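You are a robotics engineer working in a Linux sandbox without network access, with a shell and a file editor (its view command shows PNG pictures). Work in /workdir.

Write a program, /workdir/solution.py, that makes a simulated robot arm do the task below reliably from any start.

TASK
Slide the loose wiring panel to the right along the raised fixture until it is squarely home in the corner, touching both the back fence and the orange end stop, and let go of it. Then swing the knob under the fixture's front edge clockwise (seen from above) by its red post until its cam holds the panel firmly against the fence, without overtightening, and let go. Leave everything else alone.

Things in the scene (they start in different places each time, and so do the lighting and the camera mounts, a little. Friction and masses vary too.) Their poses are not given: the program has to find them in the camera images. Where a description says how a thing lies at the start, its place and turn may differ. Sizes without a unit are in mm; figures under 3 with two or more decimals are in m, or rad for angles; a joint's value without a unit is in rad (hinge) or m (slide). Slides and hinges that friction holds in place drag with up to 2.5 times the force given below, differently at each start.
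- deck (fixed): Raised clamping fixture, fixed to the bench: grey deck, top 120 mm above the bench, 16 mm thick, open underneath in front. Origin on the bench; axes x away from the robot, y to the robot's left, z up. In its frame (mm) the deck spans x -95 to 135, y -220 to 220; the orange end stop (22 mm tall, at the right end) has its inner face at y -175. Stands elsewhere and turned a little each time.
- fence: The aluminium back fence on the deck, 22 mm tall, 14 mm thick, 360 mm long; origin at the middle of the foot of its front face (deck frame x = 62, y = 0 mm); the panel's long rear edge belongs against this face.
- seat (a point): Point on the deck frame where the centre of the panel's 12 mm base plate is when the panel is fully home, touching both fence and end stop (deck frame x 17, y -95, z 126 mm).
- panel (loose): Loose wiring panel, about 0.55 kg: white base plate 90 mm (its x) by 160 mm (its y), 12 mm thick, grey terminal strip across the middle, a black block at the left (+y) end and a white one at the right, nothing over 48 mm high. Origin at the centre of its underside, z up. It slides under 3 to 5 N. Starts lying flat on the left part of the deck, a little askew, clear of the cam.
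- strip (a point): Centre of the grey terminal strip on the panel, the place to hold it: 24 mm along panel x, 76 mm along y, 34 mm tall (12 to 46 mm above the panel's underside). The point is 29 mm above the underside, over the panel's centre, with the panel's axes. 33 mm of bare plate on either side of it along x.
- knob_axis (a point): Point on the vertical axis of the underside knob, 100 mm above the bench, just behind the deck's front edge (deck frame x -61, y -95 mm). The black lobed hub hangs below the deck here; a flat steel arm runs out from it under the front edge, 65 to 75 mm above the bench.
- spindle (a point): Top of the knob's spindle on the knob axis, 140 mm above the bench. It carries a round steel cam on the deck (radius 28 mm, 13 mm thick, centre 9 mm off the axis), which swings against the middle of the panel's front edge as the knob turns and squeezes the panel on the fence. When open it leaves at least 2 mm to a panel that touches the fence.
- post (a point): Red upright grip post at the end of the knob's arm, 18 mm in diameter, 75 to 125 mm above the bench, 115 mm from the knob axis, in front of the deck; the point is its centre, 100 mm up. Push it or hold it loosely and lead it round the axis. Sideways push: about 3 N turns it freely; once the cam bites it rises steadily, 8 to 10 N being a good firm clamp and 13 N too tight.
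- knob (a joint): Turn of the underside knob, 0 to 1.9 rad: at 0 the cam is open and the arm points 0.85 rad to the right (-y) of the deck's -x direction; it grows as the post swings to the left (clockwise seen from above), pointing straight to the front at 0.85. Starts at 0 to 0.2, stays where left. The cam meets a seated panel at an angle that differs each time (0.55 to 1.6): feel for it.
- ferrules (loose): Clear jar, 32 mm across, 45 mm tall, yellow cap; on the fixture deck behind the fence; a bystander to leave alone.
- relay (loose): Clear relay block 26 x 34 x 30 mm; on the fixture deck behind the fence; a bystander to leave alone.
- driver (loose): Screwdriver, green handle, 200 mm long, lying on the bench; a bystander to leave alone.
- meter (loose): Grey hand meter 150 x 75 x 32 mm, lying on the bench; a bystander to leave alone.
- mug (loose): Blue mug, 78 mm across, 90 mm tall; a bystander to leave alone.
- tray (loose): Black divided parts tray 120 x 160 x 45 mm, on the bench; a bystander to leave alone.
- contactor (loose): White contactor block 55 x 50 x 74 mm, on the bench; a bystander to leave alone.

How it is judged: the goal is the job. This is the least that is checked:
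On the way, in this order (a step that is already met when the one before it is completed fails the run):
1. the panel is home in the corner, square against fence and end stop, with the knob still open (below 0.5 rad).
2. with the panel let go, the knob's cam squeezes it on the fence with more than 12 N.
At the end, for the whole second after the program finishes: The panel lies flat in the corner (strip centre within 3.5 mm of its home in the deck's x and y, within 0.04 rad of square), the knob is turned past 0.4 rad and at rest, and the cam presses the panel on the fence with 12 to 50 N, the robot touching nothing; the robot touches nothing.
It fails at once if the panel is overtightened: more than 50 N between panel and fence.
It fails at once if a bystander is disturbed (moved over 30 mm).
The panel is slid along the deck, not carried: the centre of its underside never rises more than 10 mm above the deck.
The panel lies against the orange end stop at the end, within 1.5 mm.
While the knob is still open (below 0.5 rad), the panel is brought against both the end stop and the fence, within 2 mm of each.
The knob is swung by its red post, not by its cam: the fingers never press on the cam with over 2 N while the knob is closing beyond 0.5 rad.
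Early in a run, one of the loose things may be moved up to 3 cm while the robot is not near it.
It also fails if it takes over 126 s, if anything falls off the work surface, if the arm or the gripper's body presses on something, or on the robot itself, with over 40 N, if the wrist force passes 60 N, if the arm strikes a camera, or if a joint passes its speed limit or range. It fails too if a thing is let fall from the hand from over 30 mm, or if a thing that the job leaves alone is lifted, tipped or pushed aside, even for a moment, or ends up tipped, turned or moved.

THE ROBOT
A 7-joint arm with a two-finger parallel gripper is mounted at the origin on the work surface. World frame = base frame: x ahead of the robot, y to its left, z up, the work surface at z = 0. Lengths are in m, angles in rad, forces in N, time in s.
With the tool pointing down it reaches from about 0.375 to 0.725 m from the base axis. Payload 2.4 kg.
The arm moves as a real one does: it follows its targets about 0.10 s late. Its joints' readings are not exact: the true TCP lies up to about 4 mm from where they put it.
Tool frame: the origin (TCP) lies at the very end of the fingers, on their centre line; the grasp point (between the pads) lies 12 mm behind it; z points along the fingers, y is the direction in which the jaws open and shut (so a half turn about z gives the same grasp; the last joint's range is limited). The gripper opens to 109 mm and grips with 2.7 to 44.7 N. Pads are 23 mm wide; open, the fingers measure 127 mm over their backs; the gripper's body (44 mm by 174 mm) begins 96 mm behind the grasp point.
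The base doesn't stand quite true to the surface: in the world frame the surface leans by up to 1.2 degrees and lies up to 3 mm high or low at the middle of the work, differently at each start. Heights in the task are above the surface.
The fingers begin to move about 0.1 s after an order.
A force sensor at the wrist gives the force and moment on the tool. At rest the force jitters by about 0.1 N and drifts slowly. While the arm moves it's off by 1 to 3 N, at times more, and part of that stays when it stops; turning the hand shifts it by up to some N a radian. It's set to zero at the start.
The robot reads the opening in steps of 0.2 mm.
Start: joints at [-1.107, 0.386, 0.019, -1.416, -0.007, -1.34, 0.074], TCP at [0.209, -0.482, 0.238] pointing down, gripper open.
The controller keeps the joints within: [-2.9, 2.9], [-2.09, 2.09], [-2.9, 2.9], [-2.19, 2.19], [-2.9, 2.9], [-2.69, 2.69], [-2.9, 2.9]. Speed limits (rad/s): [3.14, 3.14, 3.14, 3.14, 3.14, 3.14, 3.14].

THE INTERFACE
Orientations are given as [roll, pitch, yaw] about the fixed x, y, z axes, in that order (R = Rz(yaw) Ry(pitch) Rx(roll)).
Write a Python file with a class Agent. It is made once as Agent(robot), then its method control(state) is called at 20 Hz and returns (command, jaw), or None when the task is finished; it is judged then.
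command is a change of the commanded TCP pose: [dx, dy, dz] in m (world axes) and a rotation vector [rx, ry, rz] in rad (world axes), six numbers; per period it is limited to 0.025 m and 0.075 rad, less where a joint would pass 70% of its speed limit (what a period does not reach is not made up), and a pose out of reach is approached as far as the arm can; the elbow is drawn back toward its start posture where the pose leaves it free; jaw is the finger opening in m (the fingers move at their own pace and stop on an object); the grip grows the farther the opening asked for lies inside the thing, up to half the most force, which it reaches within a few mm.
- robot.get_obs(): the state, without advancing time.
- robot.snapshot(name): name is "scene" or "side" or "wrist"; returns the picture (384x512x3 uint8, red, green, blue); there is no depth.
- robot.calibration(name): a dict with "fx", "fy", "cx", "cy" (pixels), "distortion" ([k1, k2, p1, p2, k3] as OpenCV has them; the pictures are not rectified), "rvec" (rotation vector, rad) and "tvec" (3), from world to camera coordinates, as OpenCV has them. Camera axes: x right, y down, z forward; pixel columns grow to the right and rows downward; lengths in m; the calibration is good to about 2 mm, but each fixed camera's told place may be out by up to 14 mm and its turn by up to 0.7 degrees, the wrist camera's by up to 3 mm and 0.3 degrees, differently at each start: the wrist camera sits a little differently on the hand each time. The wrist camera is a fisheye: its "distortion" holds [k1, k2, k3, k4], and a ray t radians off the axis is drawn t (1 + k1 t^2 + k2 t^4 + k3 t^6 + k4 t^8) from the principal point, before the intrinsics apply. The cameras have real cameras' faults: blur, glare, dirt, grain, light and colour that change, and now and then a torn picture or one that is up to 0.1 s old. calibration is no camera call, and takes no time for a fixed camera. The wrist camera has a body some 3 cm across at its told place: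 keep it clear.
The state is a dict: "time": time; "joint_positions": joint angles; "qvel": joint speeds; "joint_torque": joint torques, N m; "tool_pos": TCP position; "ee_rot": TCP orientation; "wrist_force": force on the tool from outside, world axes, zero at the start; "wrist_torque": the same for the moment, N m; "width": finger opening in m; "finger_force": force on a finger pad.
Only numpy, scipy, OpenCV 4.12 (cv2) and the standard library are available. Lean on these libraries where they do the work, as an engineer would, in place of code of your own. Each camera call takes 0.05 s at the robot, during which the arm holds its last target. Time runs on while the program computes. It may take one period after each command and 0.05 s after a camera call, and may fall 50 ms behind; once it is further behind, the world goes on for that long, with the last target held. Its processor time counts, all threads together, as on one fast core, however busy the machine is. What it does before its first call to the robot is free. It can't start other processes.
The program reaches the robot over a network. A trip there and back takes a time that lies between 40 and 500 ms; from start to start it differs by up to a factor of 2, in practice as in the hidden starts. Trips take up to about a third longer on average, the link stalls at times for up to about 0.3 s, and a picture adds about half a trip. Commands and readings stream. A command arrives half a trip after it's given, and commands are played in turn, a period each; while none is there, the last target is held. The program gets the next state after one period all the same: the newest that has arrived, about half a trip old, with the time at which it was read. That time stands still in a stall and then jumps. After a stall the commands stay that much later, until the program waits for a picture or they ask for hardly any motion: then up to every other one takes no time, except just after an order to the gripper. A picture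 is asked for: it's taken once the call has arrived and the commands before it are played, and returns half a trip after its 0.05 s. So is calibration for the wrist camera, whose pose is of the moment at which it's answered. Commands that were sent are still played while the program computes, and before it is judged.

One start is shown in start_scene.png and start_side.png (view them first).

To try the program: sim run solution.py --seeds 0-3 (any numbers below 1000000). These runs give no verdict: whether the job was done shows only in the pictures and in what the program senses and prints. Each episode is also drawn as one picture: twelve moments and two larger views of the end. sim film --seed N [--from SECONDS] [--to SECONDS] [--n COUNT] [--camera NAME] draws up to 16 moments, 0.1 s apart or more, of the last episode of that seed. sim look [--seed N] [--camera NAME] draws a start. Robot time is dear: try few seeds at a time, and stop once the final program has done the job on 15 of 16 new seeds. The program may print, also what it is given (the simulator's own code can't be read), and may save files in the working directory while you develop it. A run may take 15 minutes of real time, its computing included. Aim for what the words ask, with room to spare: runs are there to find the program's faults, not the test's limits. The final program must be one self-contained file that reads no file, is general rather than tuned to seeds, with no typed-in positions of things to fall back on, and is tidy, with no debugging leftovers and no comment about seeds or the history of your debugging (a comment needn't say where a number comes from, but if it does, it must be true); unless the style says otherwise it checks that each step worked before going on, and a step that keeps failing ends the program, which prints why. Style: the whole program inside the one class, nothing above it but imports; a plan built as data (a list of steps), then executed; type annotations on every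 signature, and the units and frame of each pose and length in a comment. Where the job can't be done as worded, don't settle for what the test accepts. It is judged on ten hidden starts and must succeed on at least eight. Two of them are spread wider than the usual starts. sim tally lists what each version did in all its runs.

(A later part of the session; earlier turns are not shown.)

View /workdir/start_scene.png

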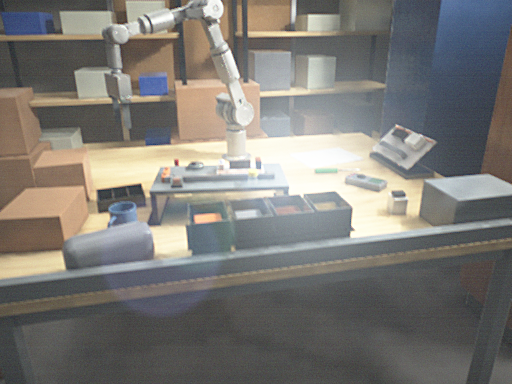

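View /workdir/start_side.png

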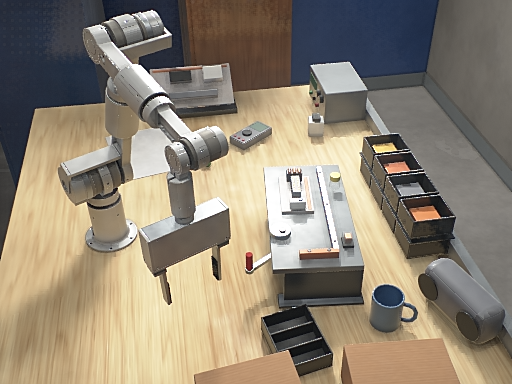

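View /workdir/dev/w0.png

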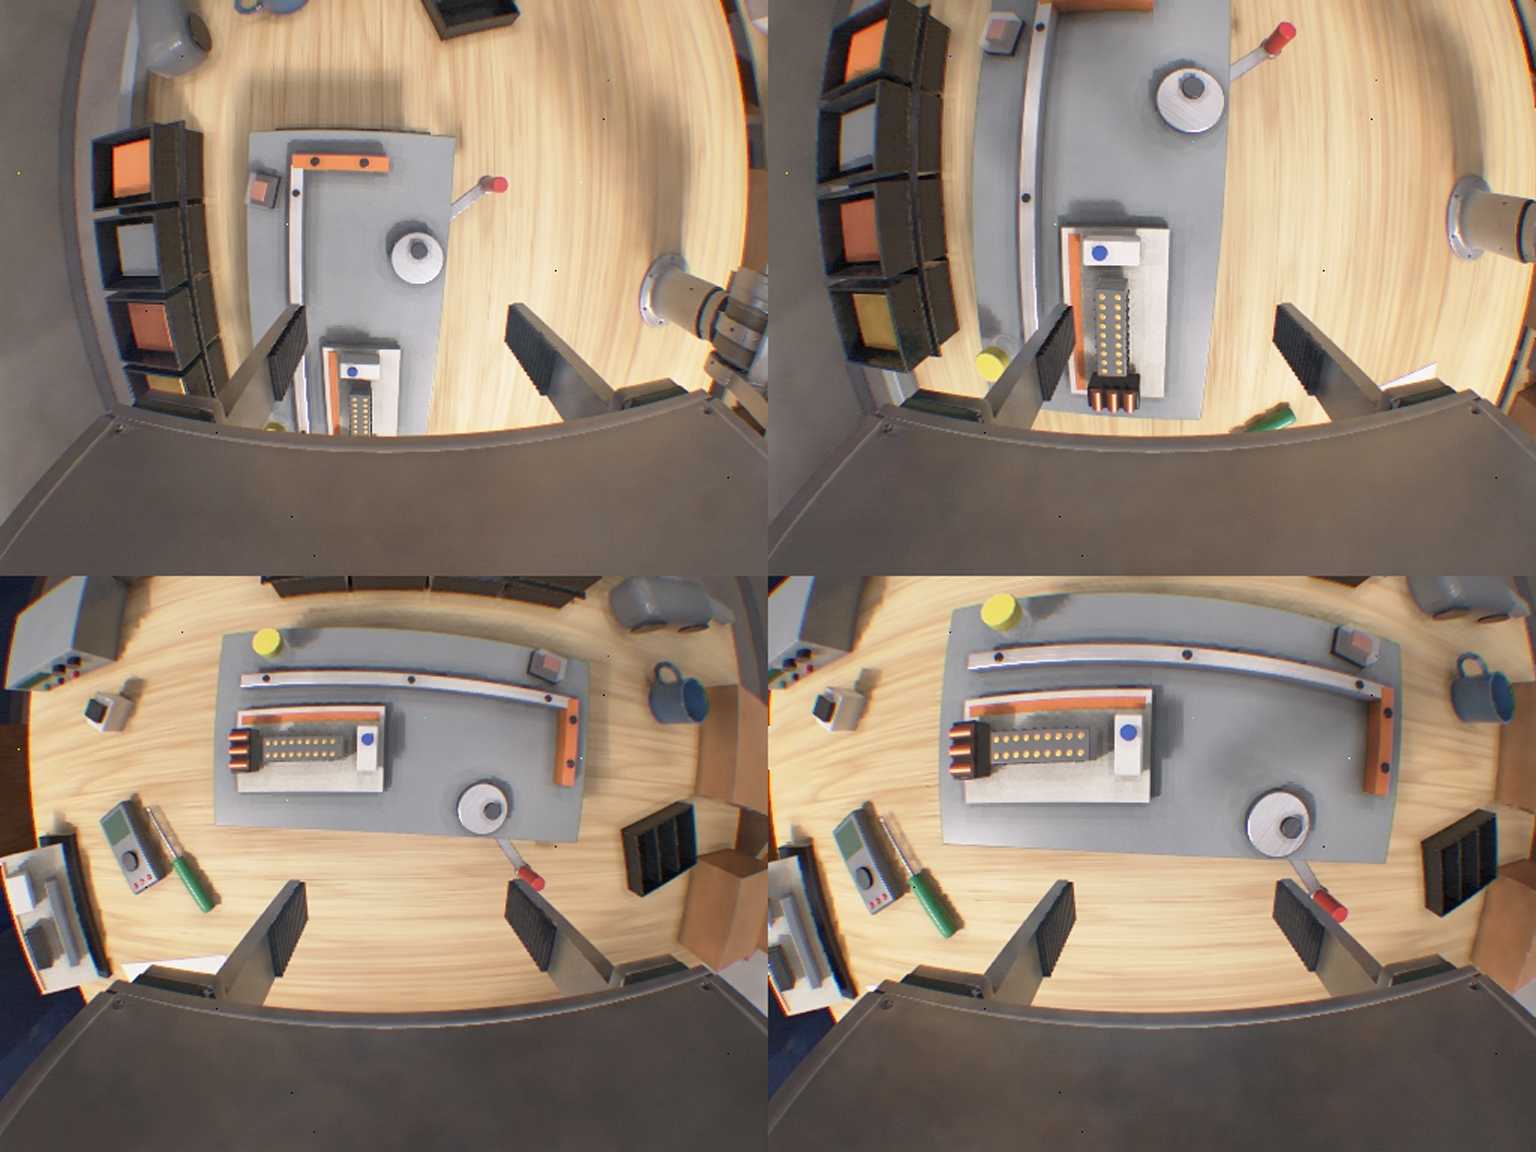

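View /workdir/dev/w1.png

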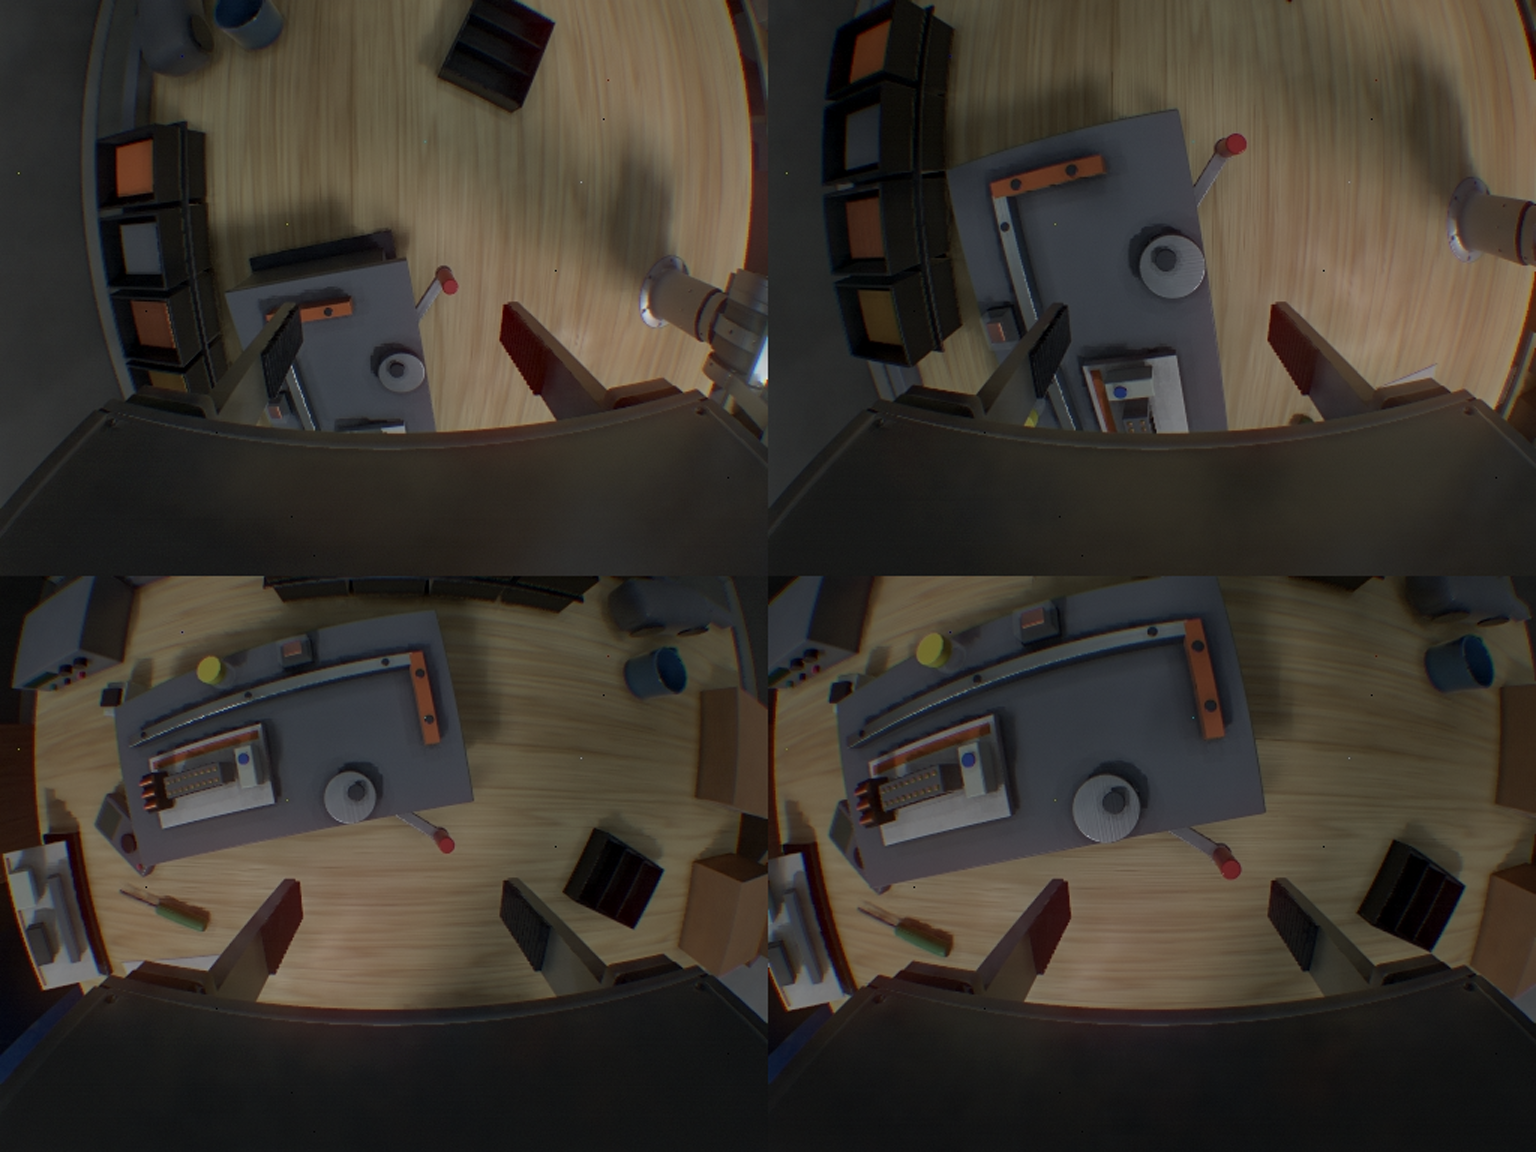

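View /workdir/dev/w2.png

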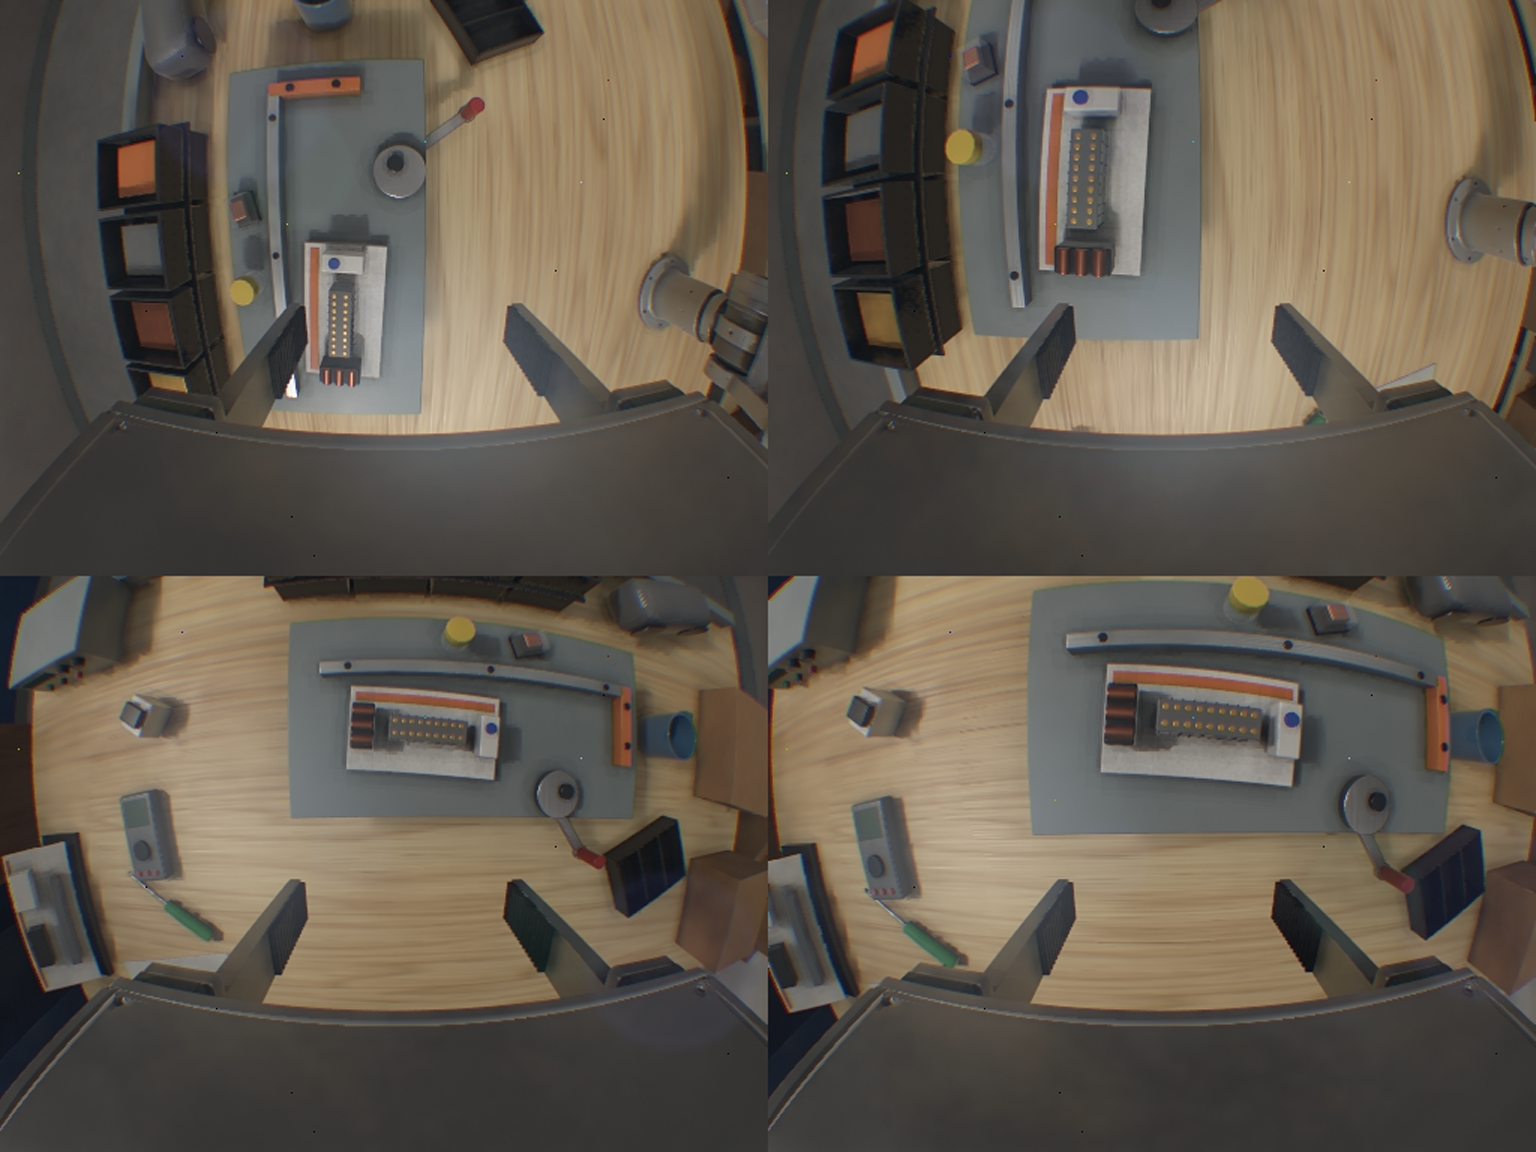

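```bash
cd /workdir; cat > dev/t2.py <<'E'
import pickle,glob,cv2,numpy as np
from scipy.optimize import least_squares
from scipy.spatial.transform import Rotation as R
def proj(c,P):
    K=np.array([[c['fx'],0,c['cx']],[0,c['fy'],c['cy']],[0,0,1]])
    return cv2.fisheye.projectPoints(P.reshape(-1,1,3).astype(float),c['rvec'],c['tvec'],K,c['distortion'])[0].reshape(P.shape[:-1]+(2,))
C={0:[(952,607),(1401,644),(1386,863),(942,843)],2:[(1033,590),(1446,651),(1444,833),(1030,834)]}
out=[]
for k in C:
    n,c,im,st=pickle.load(open('dev/p1_%d.pkl'%k,'rb'))[-1]
    uv=(np.array(C[k])-[768,576]+.5)/1.5-.5
    M=np.array([[.135,.22,0],[.135,-.22,0],[-.095,-.22,0],[-.095,.22,0]])
    T=lambda p,M:R.from_euler('z',p[3]).apply(M.reshape(-1,3)).reshape(M.shape)+p[:3]
    r=least_squares(lambda p:(proj(c,T(p,M))-uv).ravel(),[.55,0,.12,0]); print(r.x,r.fun)
    for z in (.012,.022):
        x,y=np.meshgrid(np.arange(.1,-.1,-.0005)[:400],np.arange(.24,-.24,-.0005)[:960],indexing='ij')
        m=proj(c,T(r.x,np.dstack([x,y,x*0+z]))).astype('f4')
        o=cv2.remap(im[:,:,::-1].copy(),m,None,cv2.INTER_CUBIC)
        out.append(o)
cv2.imwrite('dev/a.png',np.vstack([np.hstack(out[:2]),np.hstack(out[2:])]))
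E
python3 dev/t2.py
```

View /workdir/dev/a.png

```text
[ 0.56276767 -0.01134478  0.12412762 -0.06006833] [ 0.62918302  1.20520149  0.17663505 -1.26200469  0.18586638  1.15170843
 -0.22176833 -0.90041714]
[ 0.57807627 -0.10234551  0.11687895 -0.01531411] [ 1.63365321  0.58539481 -0.64403587 -4.92837389 -0.68919007  4.41879763
  0.28191872 -0.33370019]
```

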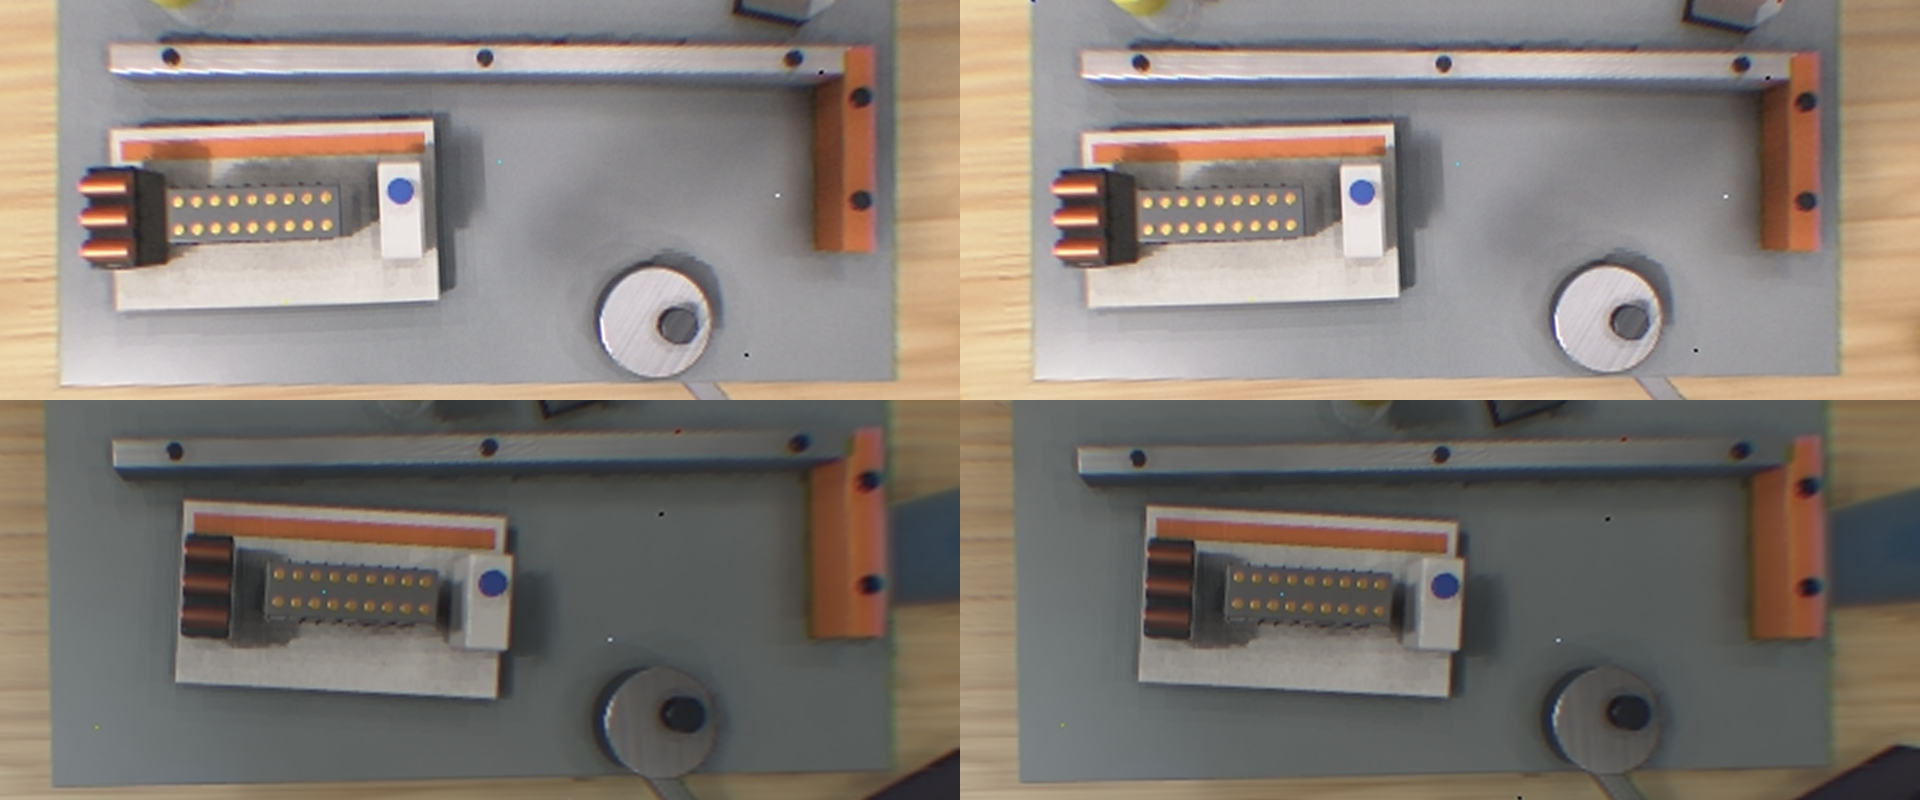

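```bash
cd /workdir; cat > dev/vision.txt <<'E'
    # ------------------------------------------------------------------ geometry

    @staticmethod
    def place(pose: np.ndarray, points: np.ndarray) -> np.ndarray:
        """Take points (m) from the frame that `pose` describes to the world."""
        points = np.asarray(points, float)
        turn = Rotation.from_euler("xyz", pose[3:]).as_matrix()
        return points @ turn.T + pose[:3]

    @staticmethod
    def local(pose: np.ndarray, points: np.ndarray) -> np.ndarray:
        """Take world points (m) to the frame that `pose` describes."""
        return (points - pose[:3]) @ Rotation.from_euler("xyz", pose[3:]).as_matrix()

    def post_at(self, knob: float | np.ndarray, height: float | np.ndarray) -> np.ndarray:
        """Point of the post's axis (m, deck frame) at a knob turn (rad) and a height (m)."""
        arm = self.ARM_FRONT - knob
        return np.stack(np.broadcast_arrays(self.KNOB_AXIS[0] - self.ARM * np.cos(arm),
                                            self.KNOB_AXIS[1] - self.ARM * np.sin(arm), height), -1)

    # -------------------------------------------------------------------- vision

    @staticmethod
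    def make_view(picture: np.ndarray, calibration: dict) -> dict:
        """Bundle a calibration with colour maps that do not depend on the exposure."""
        rgb = cv2.GaussianBlur(picture.astype(np.float32), (0, 0), 0.7)
        red, green, blue = np.log(rgb + 8.0).transpose(2, 0, 1)
        return dict(calibration, light=green, yellow=green - blue, red=red - green)

    @staticmethod
    def project(view: dict, points: np.ndarray) -> np.ndarray:
        """Pixels of world points (m) in a wrist picture."""
        matrix = np.array([[view["fx"], 0, view["cx"]], [0, view["fy"], view["cy"]], [0, 0, 1]])
        pixels, _ = cv2.fisheye.projectPoints(
            np.ascontiguousarray(points, float).reshape(-1, 1, 3), np.asarray(view["rvec"], float),
            np.asarray(view["tvec"], float), matrix, np.asarray(view["distortion"], float))
        return pixels.reshape(*points.shape[:-1], 2)

    def sample(self, view: dict, maps: tuple[str, ...], points: np.ndarray) -> np.ndarray:
        """Values of the named colour maps at a 2-D array of world points (m)."""
        pixels = self.project(view, points).astype(np.float32)
        return np.dstack([cv2.remap(view[name], pixels, None, cv2.INTER_LINEAR,
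                                    borderMode=cv2.BORDER_REPLICATE) for name in maps])

    @staticmethod
    def grid(half_x: float, half_y: float, cell: float) -> tuple[np.ndarray, np.ndarray]:
        """Centred x and y (m) of a top view whose rows run along x."""
        rows, columns = round(half_x / cell), round(half_y / cell)
        x, y = np.mgrid[-rows:rows + 1, -columns:columns + 1] * cell
        return x, y

    def match(self, view: dict, maps: tuple[str, ...], model: np.ndarray, centre: np.ndarray,
              span: tuple[float, float], cell: float, yaws: np.ndarray) -> tuple[np.ndarray, float]:
        """Best world x, y (m), yaw (rad) and correlation of a top-view model near `centre`."""
        x, y = self.grid(span[0] + cell * (model.shape[0] // 2),
                         span[1] + cell * (model.shape[1] // 2), cell)
        model = model.astype(np.float32)
        best, best_score = np.zeros(3), -1.0
        for yaw in yaws:
            frame = np.array([*centre, 0.0, 0.0, yaw])
            top = self.sample(view, maps, self.place(frame, np.dstack([x, y, np.zeros_like(x)])))
            scores = cv2.matchTemplate(top, model, cv2.TM_CCOEFF_NORMED)
            _, score, _, (column, row) = cv2.minMaxLoc(scores)
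            if score > best_score:
                shift = (np.array([row, column]) - (np.array(scores.shape) - 1) / 2) * cell
                best, best_score = np.array([*self.place(frame, [*shift, 0.0])[:2], yaw]), score
        return best, best_score

    @staticmethod
    def outline(box: tuple[float, float, float, float], height: float) -> tuple[np.ndarray, np.ndarray]:
        """Points (m) along a level rectangle (x0, x1, y0, y1) and their outward normals."""
        x0, x1, y0, y1 = box
        xs, ys = np.arange(x0 + 0.004, x1 - 0.003, 0.004), np.arange(y0 + 0.004, y1 - 0.003, 0.004)
        rows = [(x, y, height, nx, 0, 0) for x, nx in ((x0, -1), (x1, 1)) for y in ys]
        rows += [(x, y, height, 0, ny, 0) for y, ny in ((y0, -1), (y1, 1)) for x in xs]
        return np.array(rows)[:, :3], np.array(rows)[:, 3:]

    def fit_edges(self, view: dict, edges: list[tuple], start: np.ndarray, prior: np.ndarray,
                  spread: np.ndarray) -> tuple[np.ndarray, float]:
        """Fit a world pose to edges given as (rectangle, height, colour map, sign of the outward step).

        `spread` (m, rad) is how far the pose is expected to lie from `prior`.
        Returns the pose and the share of the edge points found within a pixel of it.
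        """
        outlines = [self.outline(box, height) for box, height, _, _ in edges]
        points, normals = (np.vstack(part) for part in zip(*outlines))
        pose = start
        for reach in (0.009, 0.005, 0.003):
            offsets = np.arange(-reach, reach, 0.0003)
            found = []
            for (spots, outward), (_, _, name, sign) in zip(outlines, edges):
                lines = self.place(pose, spots[:, None] + offsets[:, None] * outward[:, None])
                profile = self.sample(view, (name,), lines)[..., 0]
                slope = gaussian_filter1d(sign * profile, 2.5, axis=1, order=1, mode="nearest")
                found.append(lines[np.arange(len(spots)), slope.argmax(1)])
            seen = self.project(view, np.vstack(found))
            along = self.project(view, self.place(pose, points + 0.001 * np.cross(normals, [0, 0, 1])))
            along -= self.project(view, self.place(pose, points))
            across = along[:, ::-1] * [1, -1] / np.linalg.norm(along, axis=1, keepdims=True)

            def misses(trial: np.ndarray) -> np.ndarray:
                return ((self.project(view, self.place(trial, points)) - seen) * across).sum(1)

            def residuals(trial: np.ndarray) -> np.ndarray:
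                miss = misses(trial)
                return np.r_[np.sign(miss) * np.sqrt(np.log1p(miss ** 2)), 3 * (trial - prior) / spread]

            pose = least_squares(residuals, pose, x_scale=spread, max_nfev=15).x
        return pose, float(np.mean(np.abs(misses(pose)) < 1.0))

    def spot_deck(self, view: dict) -> tuple[np.ndarray, float]:
        """Rough world pose of the deck: a grey slab with an orange stop, on the yellow bench."""
        cell, middle = 0.005, (self.DECK[0] + self.DECK[1]) / 2
        x, y = self.grid(0.140, 0.245, cell)
        stop = self.inside(self.STOP, x + middle, y, 0.003)
        model = np.dstack([0.3 * (stop | ~self.inside(self.DECK, x + middle, y)),
                           0.6 * stop + 0.1 * ~self.inside(self.DECK, x + middle, y)])
        centre = np.array([np.mean(self.REACH), 0.0, self.DECK_TOP])
        (px, py, yaw), score = self.match(view, ("yellow", "red"), model, centre, (0.22, 0.30),
                                          cell, np.arange(-0.8, 0.81, 0.04))
        return np.array([px - middle * np.cos(yaw), py - middle * np.sin(yaw), 0, 0, 0, yaw]), score

    @staticmethod
    def inside(box: tuple[float, float, float, float], x: np.ndarray, y: np.ndarray,
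               margin: float = 0.0) -> np.ndarray:
        """Which of the points (m) lie in a rectangle (x0, x1, y0, y1) grown by a margin (m)."""
        return (x > box[0] - margin) & (x < box[1] + margin) & (y > box[2] - margin) & (y < box[3] + margin)

    def fit_deck(self, view: dict, rough: np.ndarray) -> tuple[np.ndarray, float]:
        """World pose of the deck from its outline, and the share of the outline that fits."""
        prior = rough * [1, 1, 0, 0, 0, 1]
        spread = np.array([0.05, 0.05, 0.004, 0.012, 0.012, 0.2])
        return self.fit_edges(view, [(self.DECK, self.DECK_TOP, "yellow", 1)], rough, prior, spread)

    def fit_panel(self, view: dict, deck: np.ndarray) -> tuple[np.ndarray, float]:
        """World pose of the panel on the deck, and the share of its edges that fit."""
        cell = 0.002
        x, y = self.grid(0.053, 0.088, cell)
        rail = self.inside(self.RAIL, x, y)
        dark = self.inside(self.STRIP, x, y) | self.inside(self.BLACK_BLOCK, x, y)
        model = np.dstack([0.5 * (self.inside(self.PLATE, x, y) & ~rail) - 0.9 * dark, 0.6 * rail])
        centre = self.place(deck, [0.0, 0.0, self.DECK_TOP + self.PLATE_TOP])
        (px, py, yaw), _ = self.match(view, ("light", "red"), model, centre, (0.07, 0.17), cell,
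                                      deck[5] + np.arange(-0.4, 0.41, 0.04))
        on_deck = self.local(deck, np.array([px, py, centre[2]]))
        rough = np.array([*self.place(deck, [*on_deck[:2], self.DECK_TOP]), *deck[3:5], yaw])
        edges = [(self.PLATE, self.PLATE_TOP, "light", -1), (self.RAIL, self.PLATE_TOP, "red", -1)]
        return self.fit_edges(view, edges, rough, rough, np.array([0.05, 0.05, 1e-4, 1e-4, 1e-4, 0.3]))

    def fit_knob(self, view: dict, deck: np.ndarray) -> tuple[float, float]:
        """Turn of the knob (rad) from the red post on its arc, and how much redder that spot is."""
        turns = np.arange(-0.35, 2.2, 0.005)
        axis = self.post_at(turns[:, None], np.linspace(0.090, 0.125, 8))
        colour = self.sample(view, ("red", "yellow"), self.place(deck, axis)).mean(1)
        redness = gaussian_filter1d(colour[:, 0] - colour[:, 1], 8)
        return float(turns[redness.argmax()]), float(redness.max() - np.median(redness))
E
cat > dev/head.txt <<'E'
from typing import Any, Callable, Generator

import cv2
import numpy as np
from scipy.ndimage import gaussian_filter1d
from scipy.optimize import least_squares
from scipy.spatial.transform import Rotation


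class Agent:
    REACH = (0.375, 0.725)
    DECK = (-0.095, 0.135, -0.220, 0.220)
    DECK_TOP = 0.120
    STOP = (-0.025, 0.076, -0.189, -0.175)
    SEAT = (0.017, -0.095)
    KNOB_AXIS = (-0.061, -0.095)
    ARM = 0.115
    ARM_FRONT = 0.85
    PLATE = (-0.045, 0.045, -0.080, 0.080)
    PLATE_TOP = 0.012
    STRIP = (-0.012, 0.012, -0.038, 0.038)
    RAIL = (0.029, 0.039, -0.075, 0.075)
    BLACK_BLOCK = (-0.023, 0.023, 0.052, 0.076)
E
cat dev/head.txt dev/vision.txt > dev/vis.py
cat > dev/t3.py <<'E'
import pickle,glob,cv2,numpy as np,time
from vis import *
np.set_printoptions(precision=4,suppress=True,linewidth=200)
a=Agent(); out=[]
for f in sorted(glob.glob('dev/p1_*.pkl')):
    d=[x for x in pickle.load(open(f,'rb')) if x[0]=='wrist']
    t=time.process_time(); rough,s=a.spot_deck(a.make_view(d[2][2],d[2][1])); print(f,rough,s,time.process_time()-t)
    row=[]
    for n,c,im,st in d:
        v=a.make_view(im,c); t=time.process_time()
        Rc=Rotation.from_rotvec(c['rvec']).as_matrix(); p=-Rc.T@c['tvec']; 
        dk,q=a.fit_deck(v,rough); pn,q2=a.fit_panel(v,dk); k,q3=a.fit_knob(v,dk)
        print(' ',dk,round(q,2),'|',a.local(dk,pn[:3]),round(pn[5]-dk[5],4),round(q2,2),'|',round(k,3),round(q3,2),round(time.process_time()-t,2), a.local(np.r_[st['tool_pos'],st['ee_rot']],p))
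        o=cv2.resize(im[:300,:,::-1],None,fx=2,fy=2,interpolation=cv2.INTER_CUBIC)
        for ps,b,h in((dk,a.DECK,.12),(dk,a.STOP,.142),(pn,a.PLATE,.012),(pn,a.RAIL,.012),(pn,a.STRIP,.046)):
            for u in a.project(v,a.place(ps,a.outline(b,h)[0])): cv2.circle(o,tuple((u*2+1).astype(int)),0,(0,255,0),-1)
        cv2.circle(o,tuple((a.project(v,a.place(dk,a.post_at(k,.125)))*2+1).astype(int)),2,(0,255,0),-1)
        row.append(o)
    out.append(np.hstack(row[2:]))
cv2.imwrite('dev/a.png',np.vstack(out))
E
python3 dev/t3.py
```

View /workdir/dev/a.png

```text
dev/p1_0.pkl [ 0.5594 -0.0154  0.      0.      0.     -0.04  ] 0.6701843738555908 0.24709629
  [ 0.561  -0.0072 -0.0011  0.0056  0.0002 -0.0593] 0.88 | [-0.0057  0.1029  0.12  ] 0.0293 0.89 | 0.115 0.58 0.17 [ 0.0738 -0.0084 -0.1771]
  [ 0.5636 -0.0074  0.0004  0.0038 -0.0027 -0.0574] 0.88 | [-0.0054  0.1012  0.12  ] 0.0284 0.86 | 0.115 0.79 0.17 [ 0.0738 -0.0084 -0.1771]
  [ 0.5598 -0.0098 -0.0028  0.0108  0.0036 -0.0595] 0.98 | [-0.005   0.1028  0.12  ] 0.0317 0.94 | 0.11 0.77 0.15 [ 0.0738 -0.0084 -0.1771]
  [ 0.5609 -0.0105  0.0002  0.0128  0.0024 -0.0587] 0.97 | [-0.0052  0.1033  0.12  ] 0.0302 0.94 | 0.115 0.81 0.16 [ 0.0738 -0.0084 -0.1771]
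dev/p1_1.pkl [0.5565 0.1442 0.     0.     0.     0.2   ] 0.6501852869987488 0.23534950099999996
  [ 0.5588  0.1451 -0.0042  0.0017  0.0082  0.1904] 0.89 | [-0.0252  0.1314  0.12  ] -0.1258 0.79 | 0.055 0.88 0.17 [ 0.0738 -0.0084 -0.1771]
  [ 0.562   0.1455 -0.0033  0.0054  0.0059  0.1847] 0.88 | [-0.0072  0.076   0.12  ] -0.017 0.85 | 0.02 0.9 0.17 [ 0.0738 -0.0084 -0.1771]
  [ 0.5564  0.1457 -0.0071  0.0081  0.0063  0.1852] 0.97 | [-0.006   0.077   0.1201] -0.02 0.94 | 0.015 0.8 0.15 [ 0.0738 -0.0084 -0.1771]
  [ 0.5574  0.1455 -0.0048  0.0056  0.0067  0.1873] 0.93 | [-0.0058  0.0767  0.1201] -0.0222 0.92 | 1.6 0.82 0.16 [ 0.0738 -0.0084 -0.1771]
dev/p1_2.pkl [ 0.58  -0.105  0.     0.     0.     0.   ] 0.662706732749939 0.23169282800000035
  [ 0.5799 -0.0968 -0.0061  0.0054  0.001   0.0016] 0.96 | [-0.001   0.0682  0.12  ] -0.0669 0.95 | 0.175 0.63 0.15 [ 0.0738 -0.0084 -0.1771]
  [ 0.5822 -0.0991 -0.0025 -0.0003  0.0018  0.0019] 0.85 | [-0.0014  0.069   0.12  ] -0.0722 0.91 | -0.23 0.14 0.16 [ 0.0738 -0.0084 -0.1771]
  [ 0.5802 -0.1012 -0.0076  0.0082  0.0007  0.0009] 0.97 | [-0.0007  0.0694  0.12  ] -0.0687 0.92 | 0.18 0.74 0.15 [ 0.0738 -0.0084 -0.1771]
  [ 0.5811 -0.1013 -0.0047  0.0095 -0.0015  0.0013] 0.97 | [-0.0009  0.0708  0.1199] -0.0681 0.9 | 0.185 0.55 0.16 [ 0.0738 -0.0084 -0.1771]
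```

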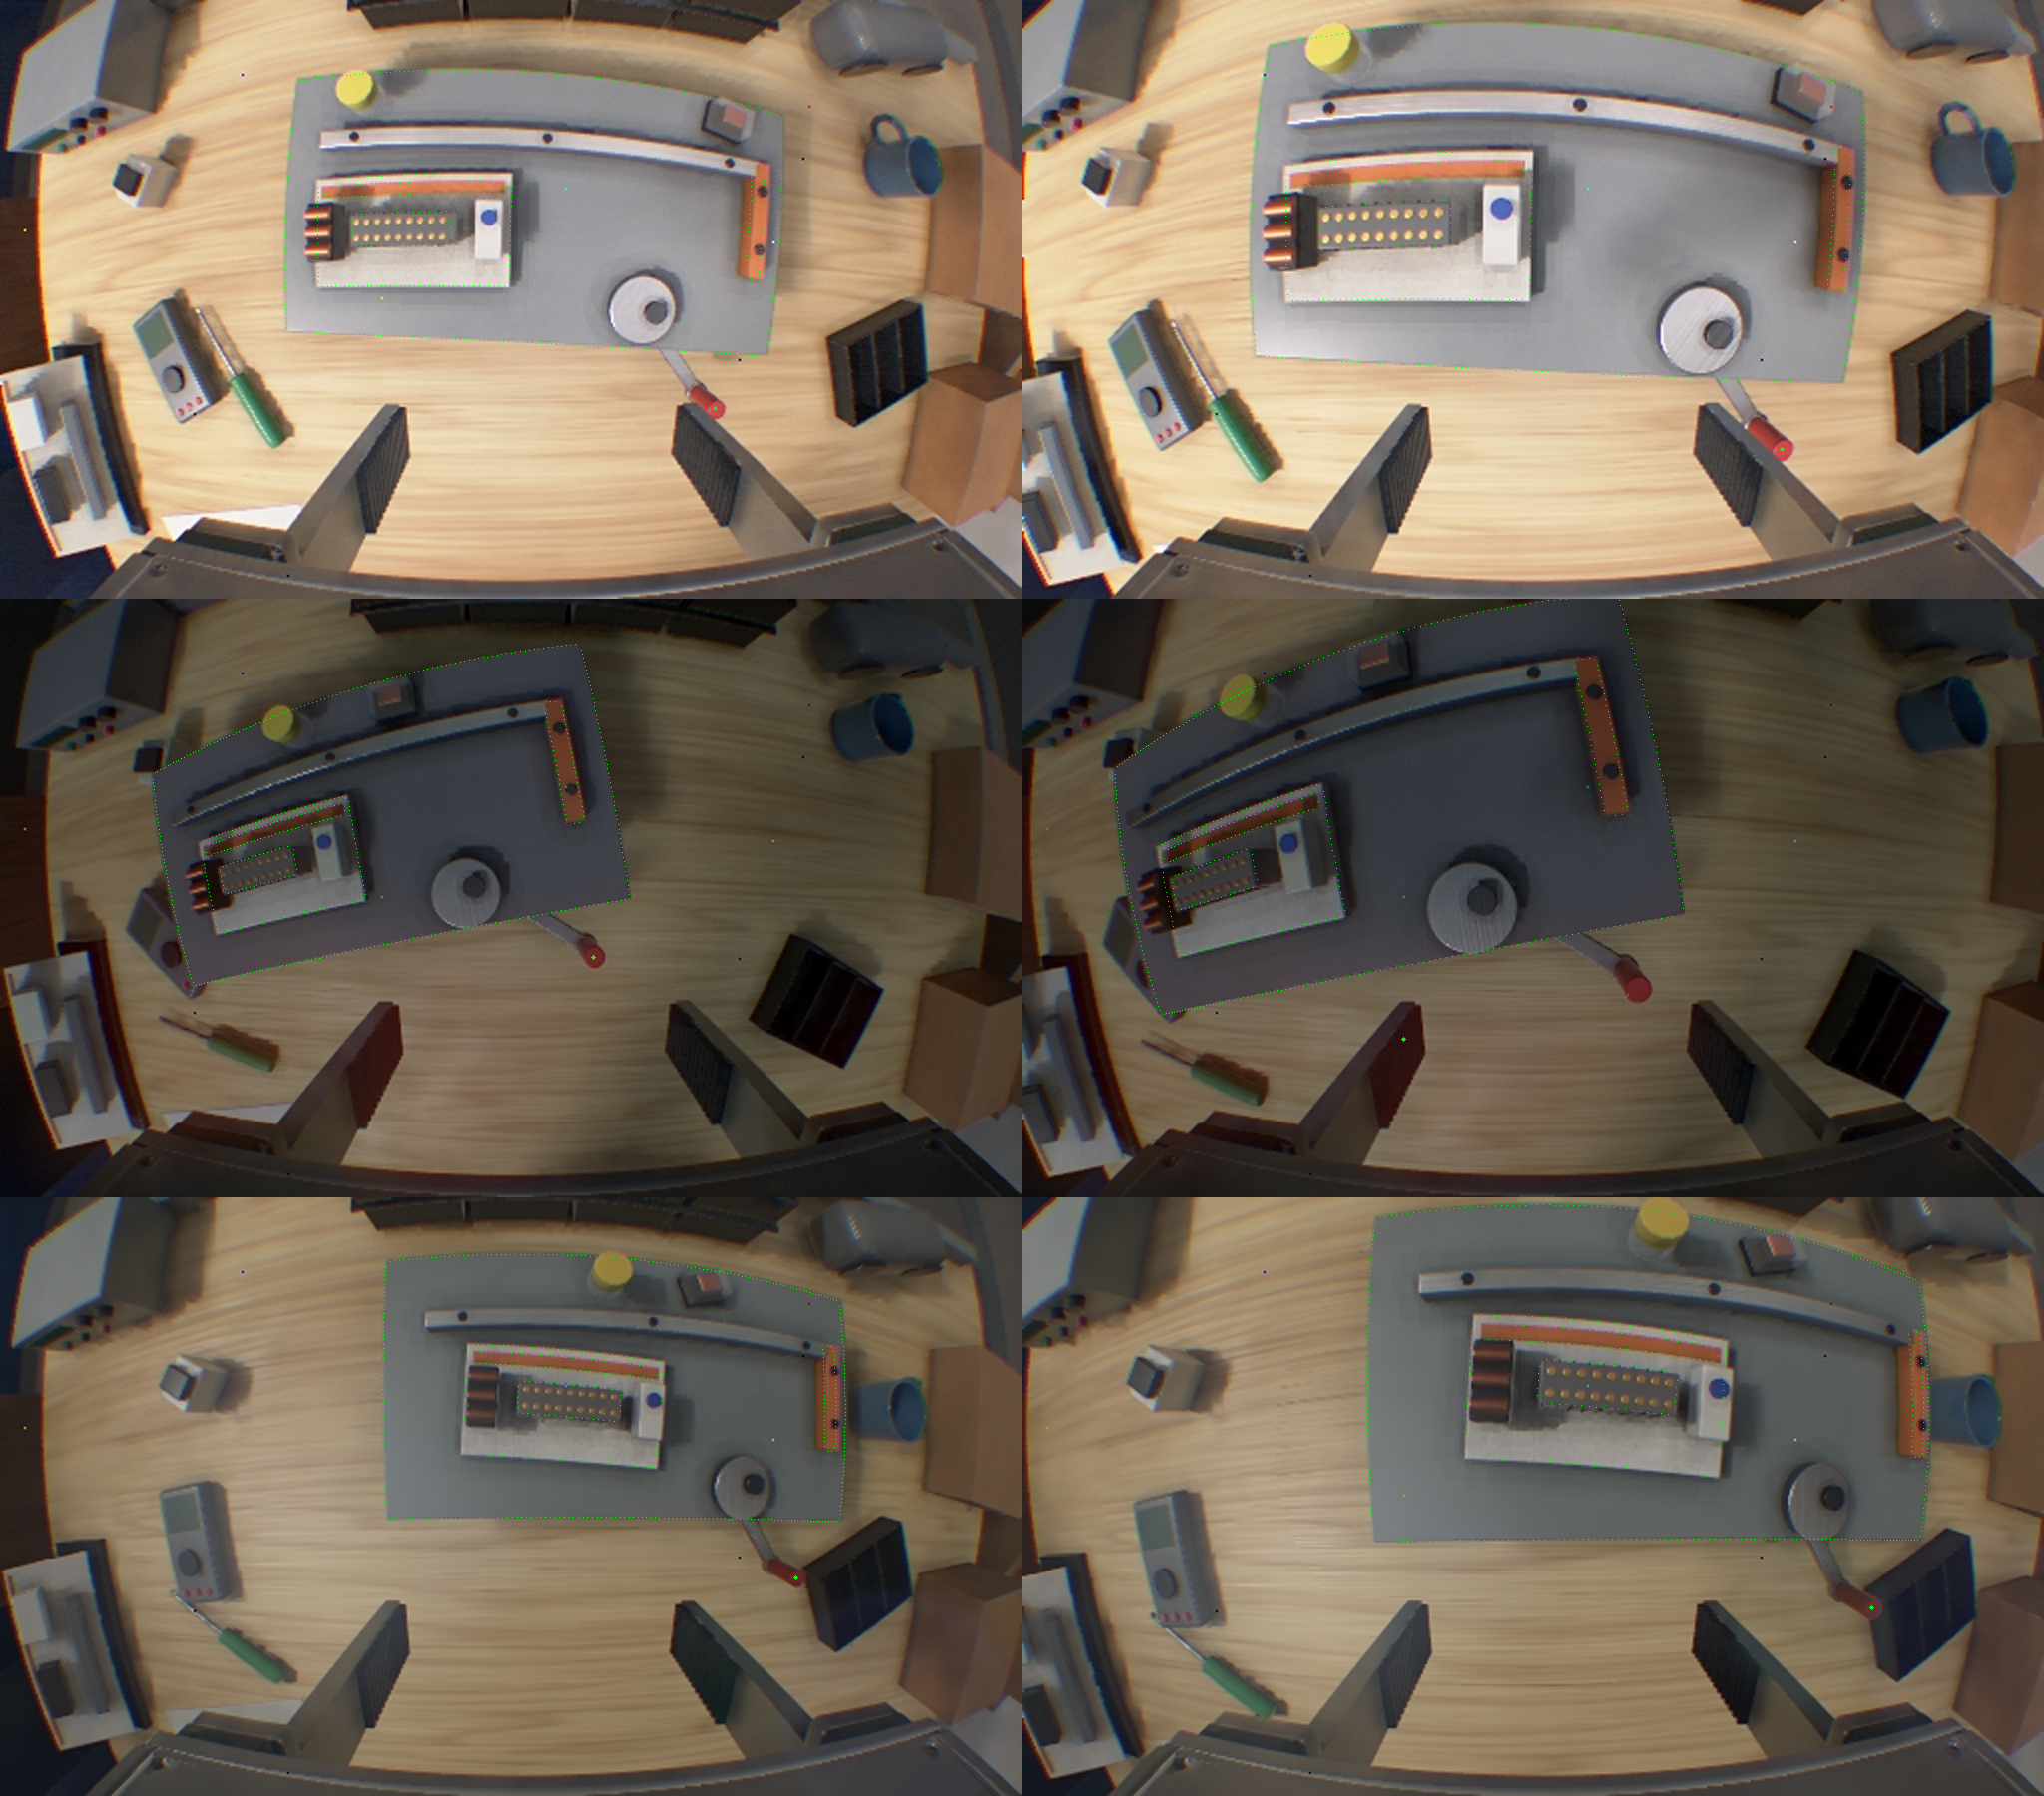

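```bash
cd /workdir; cat > dev/exp.txt <<'E'

    def __init__(s, robot):
        s.r=robot; s.g=s.run(); s.log=[]; s.tag=''; s.jaw=.109; s.pics=[]
    def control(s, st):
        s.st=st
        out=next(s.g,None)
        s.log.append((s.tag,st,s.p.copy(),s.jaw))
        if out is None:
            import pickle,glob
            pickle.dump((s.log,s.pics,s.deck),open('/workdir/dev/e_%d.pkl'%len(glob.glob('/workdir/dev/e_*pkl')),'wb'))
        return out
    def look(s):
        im=s.r.snapshot('wrist'); c=s.r.calibration('wrist'); s.pics.append((c,im)); return s.make_view(im,c)
    def step(s,p,yaw=None):
        Rg=s.R if yaw is None else Rotation.from_euler('xyz',[np.pi,0,yaw])
        c=np.r_[p-s.p,(Rg*s.R.inv()).as_rotvec()]; s.p=np.array(p); s.R=Rg
        return c,s.jaw
    def hold(s,n):
        for k in range(n): yield np.zeros(6),s.jaw
    def move(s,p,yaw,v=.012,fix=False):
        Rg=Rotation.from_euler('xyz',[np.pi,0,yaw]); dp=np.array(p)-s.p; dr=(Rg*s.R.inv()).as_rotvec()
        n=int(max(np.linalg.norm(dp)/v,np.linalg.norm(dr)/.04,6))
        u=np.diff((1-np.cos(np.linspace(0,np.pi,n+1)))/2)
        for k in u: yield np.r_[dp*k,dr*k],s.jaw
        s.p=np.array(p); s.R=Rg
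        yield from s.hold(14)
        if fix:
            s.p=s.st['tool_pos'].copy(); s.R=Rotation.from_euler('xyz',s.st['ee_rot']); print('fix',s.p-p)
            yield from s.move(p,yaw)
    def push(s,d,v,F,dist):
        f0=s.st['wrist_force'].copy()
        for k in range(int(dist/v/.05)):
            if (f0-s.st['wrist_force'])@d>F: break
            yield s.step(s.p+d*v*.05)
        yield from s.hold(20)
    def run(s):
        np.set_printoptions(precision=4,suppress=True,linewidth=200)
        s.p=s.st['tool_pos'].copy(); s.R=Rotation.from_euler('xyz',s.st['ee_rot'])
        yield from s.move([.3,-.42,.33],-1.)
        yield from s.move([.48,0,.35],0)
        dk,q=s.spot_deck(s.look())
        yield from s.move(s.place(dk,[-.09,-.0,.28]),dk[5]); v=s.look()
        dk,q=s.fit_deck(v,dk); s.deck=dk; pn,q2=s.fit_panel(v,dk); kn,q3=s.fit_knob(v,dk); print(dk,q,pn,q2,kn,q3)
        ex=s.place(dk,[1,0,0])-dk[:3]; ey=s.place(dk,[0,1,0])-dk[:3]; ez=np.array([0,0,1.])
        s.jaw=0
        yield from s.move(s.place(pn,[0,0,.06]),pn[5]-np.pi/2,fix=True)
        s.tag='top'; yield from s.push(-ez,.005,4,.03); print('top',s.local(pn,s.st['tool_pos']))
        s.tag='';yield from s.move(s.place(pn,[0,0,.06]),pn[5]-np.pi/2)
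        s.jaw=.055; yield from s.hold(15)
        yield from s.move(s.place(pn,[0,0,.024]),pn[5]-np.pi/2,.004)
        s.tag='grip'
        for j in np.arange(.034,.016,-.0003): s.jaw=j; yield from s.hold(1)
        yield from s.hold(15)
        s.tag='square'; yield from s.move(s.p,dk[5]-np.pi/2)
        s.tag='fence'; yield from s.push(ex,.005,12,.05); print('fence',s.local(dk,s.st['tool_pos']))
        s.tag='back'; yield from s.push(-ex,.004,-5+100,.003)
        s.tag='slide'; yield from s.push(-ey,.03,20,s.local(dk,s.p)[1]+.083)
        s.tag='stop'; yield from s.push(-ey,.005,10,.025); print('stop',s.local(dk,s.st['tool_pos']))
        s.tag='corner'; yield from s.push(ex,.003,6,.005); print('stop',s.local(dk,s.st['tool_pos']))
        s.tag='release'; s.jaw=.05; yield from s.hold(20)
        s.tag=''; yield from s.move(s.p+[0,0,.08],dk[5]-np.pi/2,.005); s.jaw=.109
        yield from s.move(s.place(dk,[-.09,-.05,.26]),dk[5]); v=s.look()
        d2,q=s.fit_deck(v,dk); pn,q2=s.fit_panel(v,d2); print(d2,q,s.local(d2,pn[:3]),pn[5]-d2[5],q2,s.fit_knob(v,d2))
        s.jaw=.04
        yw=lambda k: dk[5]+.85-k
        yield from s.move(s.place(dk,s.post_at(kn,.16)),yw(kn),fix=True); s.look()
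        s.tag='down'; yield from s.move(s.place(dk,s.post_at(kn,.095)),yw(kn),.003)
        s.tag='swing'; f0=s.st['wrist_force'].copy(); k=kn
        while k<1.9:
            t=np.array([-np.sin(yw(k)),np.cos(yw(k)),0])
            if (f0-s.st['wrist_force'])@t>9.5: break
            k+=.005; yield s.step(s.place(dk,s.post_at(k,.095)),yw(k-.1))
        print('k',k)
        yield from s.hold(30)
        s.tag='unload'
        for i in range(20): k-=.005; yield s.step(s.place(dk,s.post_at(k,.095)))
        yield from s.hold(30)
        s.tag=''; yield from s.move(s.p+[0,0,.08],yw(k),.005); s.jaw=.109
        yield from s.move(s.place(dk,[-.13,-.05,.26]),dk[5]); v=s.look()
        d2,q=s.fit_deck(v,dk); pn,q2=s.fit_panel(v,d2); print(d2,q,s.local(d2,pn[:3]),pn[5]-d2[5],q2,s.fit_knob(v,d2))
E
cat dev/head.txt dev/vision.txt dev/exp.txt > dev/exp.py; sim run dev/exp.py --seeds 0; python3 -c "import matplotlib"
```

```text
seed 0: ran (82.3 s, 0.82 s of it while the program computed)
  peaks (forces smoothed over 0.04 s; joint_speed as a share of its limit): {'wrist_N': 33.98, 'joint_speed': 0.55}
  printed:
    [ 0.5607 -0.0105 -0.0001  0.0112  0.004  -0.0591] 0.9696969696969697 [ 0.5622  0.0909  0.1211  0.0112  0.004  -0.029 ] 0.9123711340206185 0.11500000000000044 0.7672591805458069
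    fix [-0.0019 -0.0011 -0.0002]
    top [-0.0006 -0.001   0.0485]
    fence [0.0193 0.1011 0.1445]
    stop [0.0186 0.0478 0.1439]
    stop [0.0186 0.0462 0.1439]
    [ 0.56   -0.01   -0.0003  0.016   0.0034 -0.0587] 0.9575757575757575 [0.018  0.0482 0.12  ] 0.0013649991301887404 0.9329896907216495 (0.14000000000000046, 0.2972264885902405)
    fix [ 0.0002 -0.0002  0.0008]
    k 1.9049999999999818
    [ 0.5594 -0.0092 -0.0005  0.0092  0.0044 -0.057 ] 0.8545454545454545 [0.018 0.047 0.12 ] -0.002341588418910086 0.8865979381443299 (1.7250000000000019, 0.783331573009491)
seed 0 drawn, picture: /workdir/pics/film_5_0.png
1 run
Traceback (most recent call last):
  File "<string>", line 1, in <module>
    import matplotlib
ModuleNotFoundError: No module named 'matplotlib'
```

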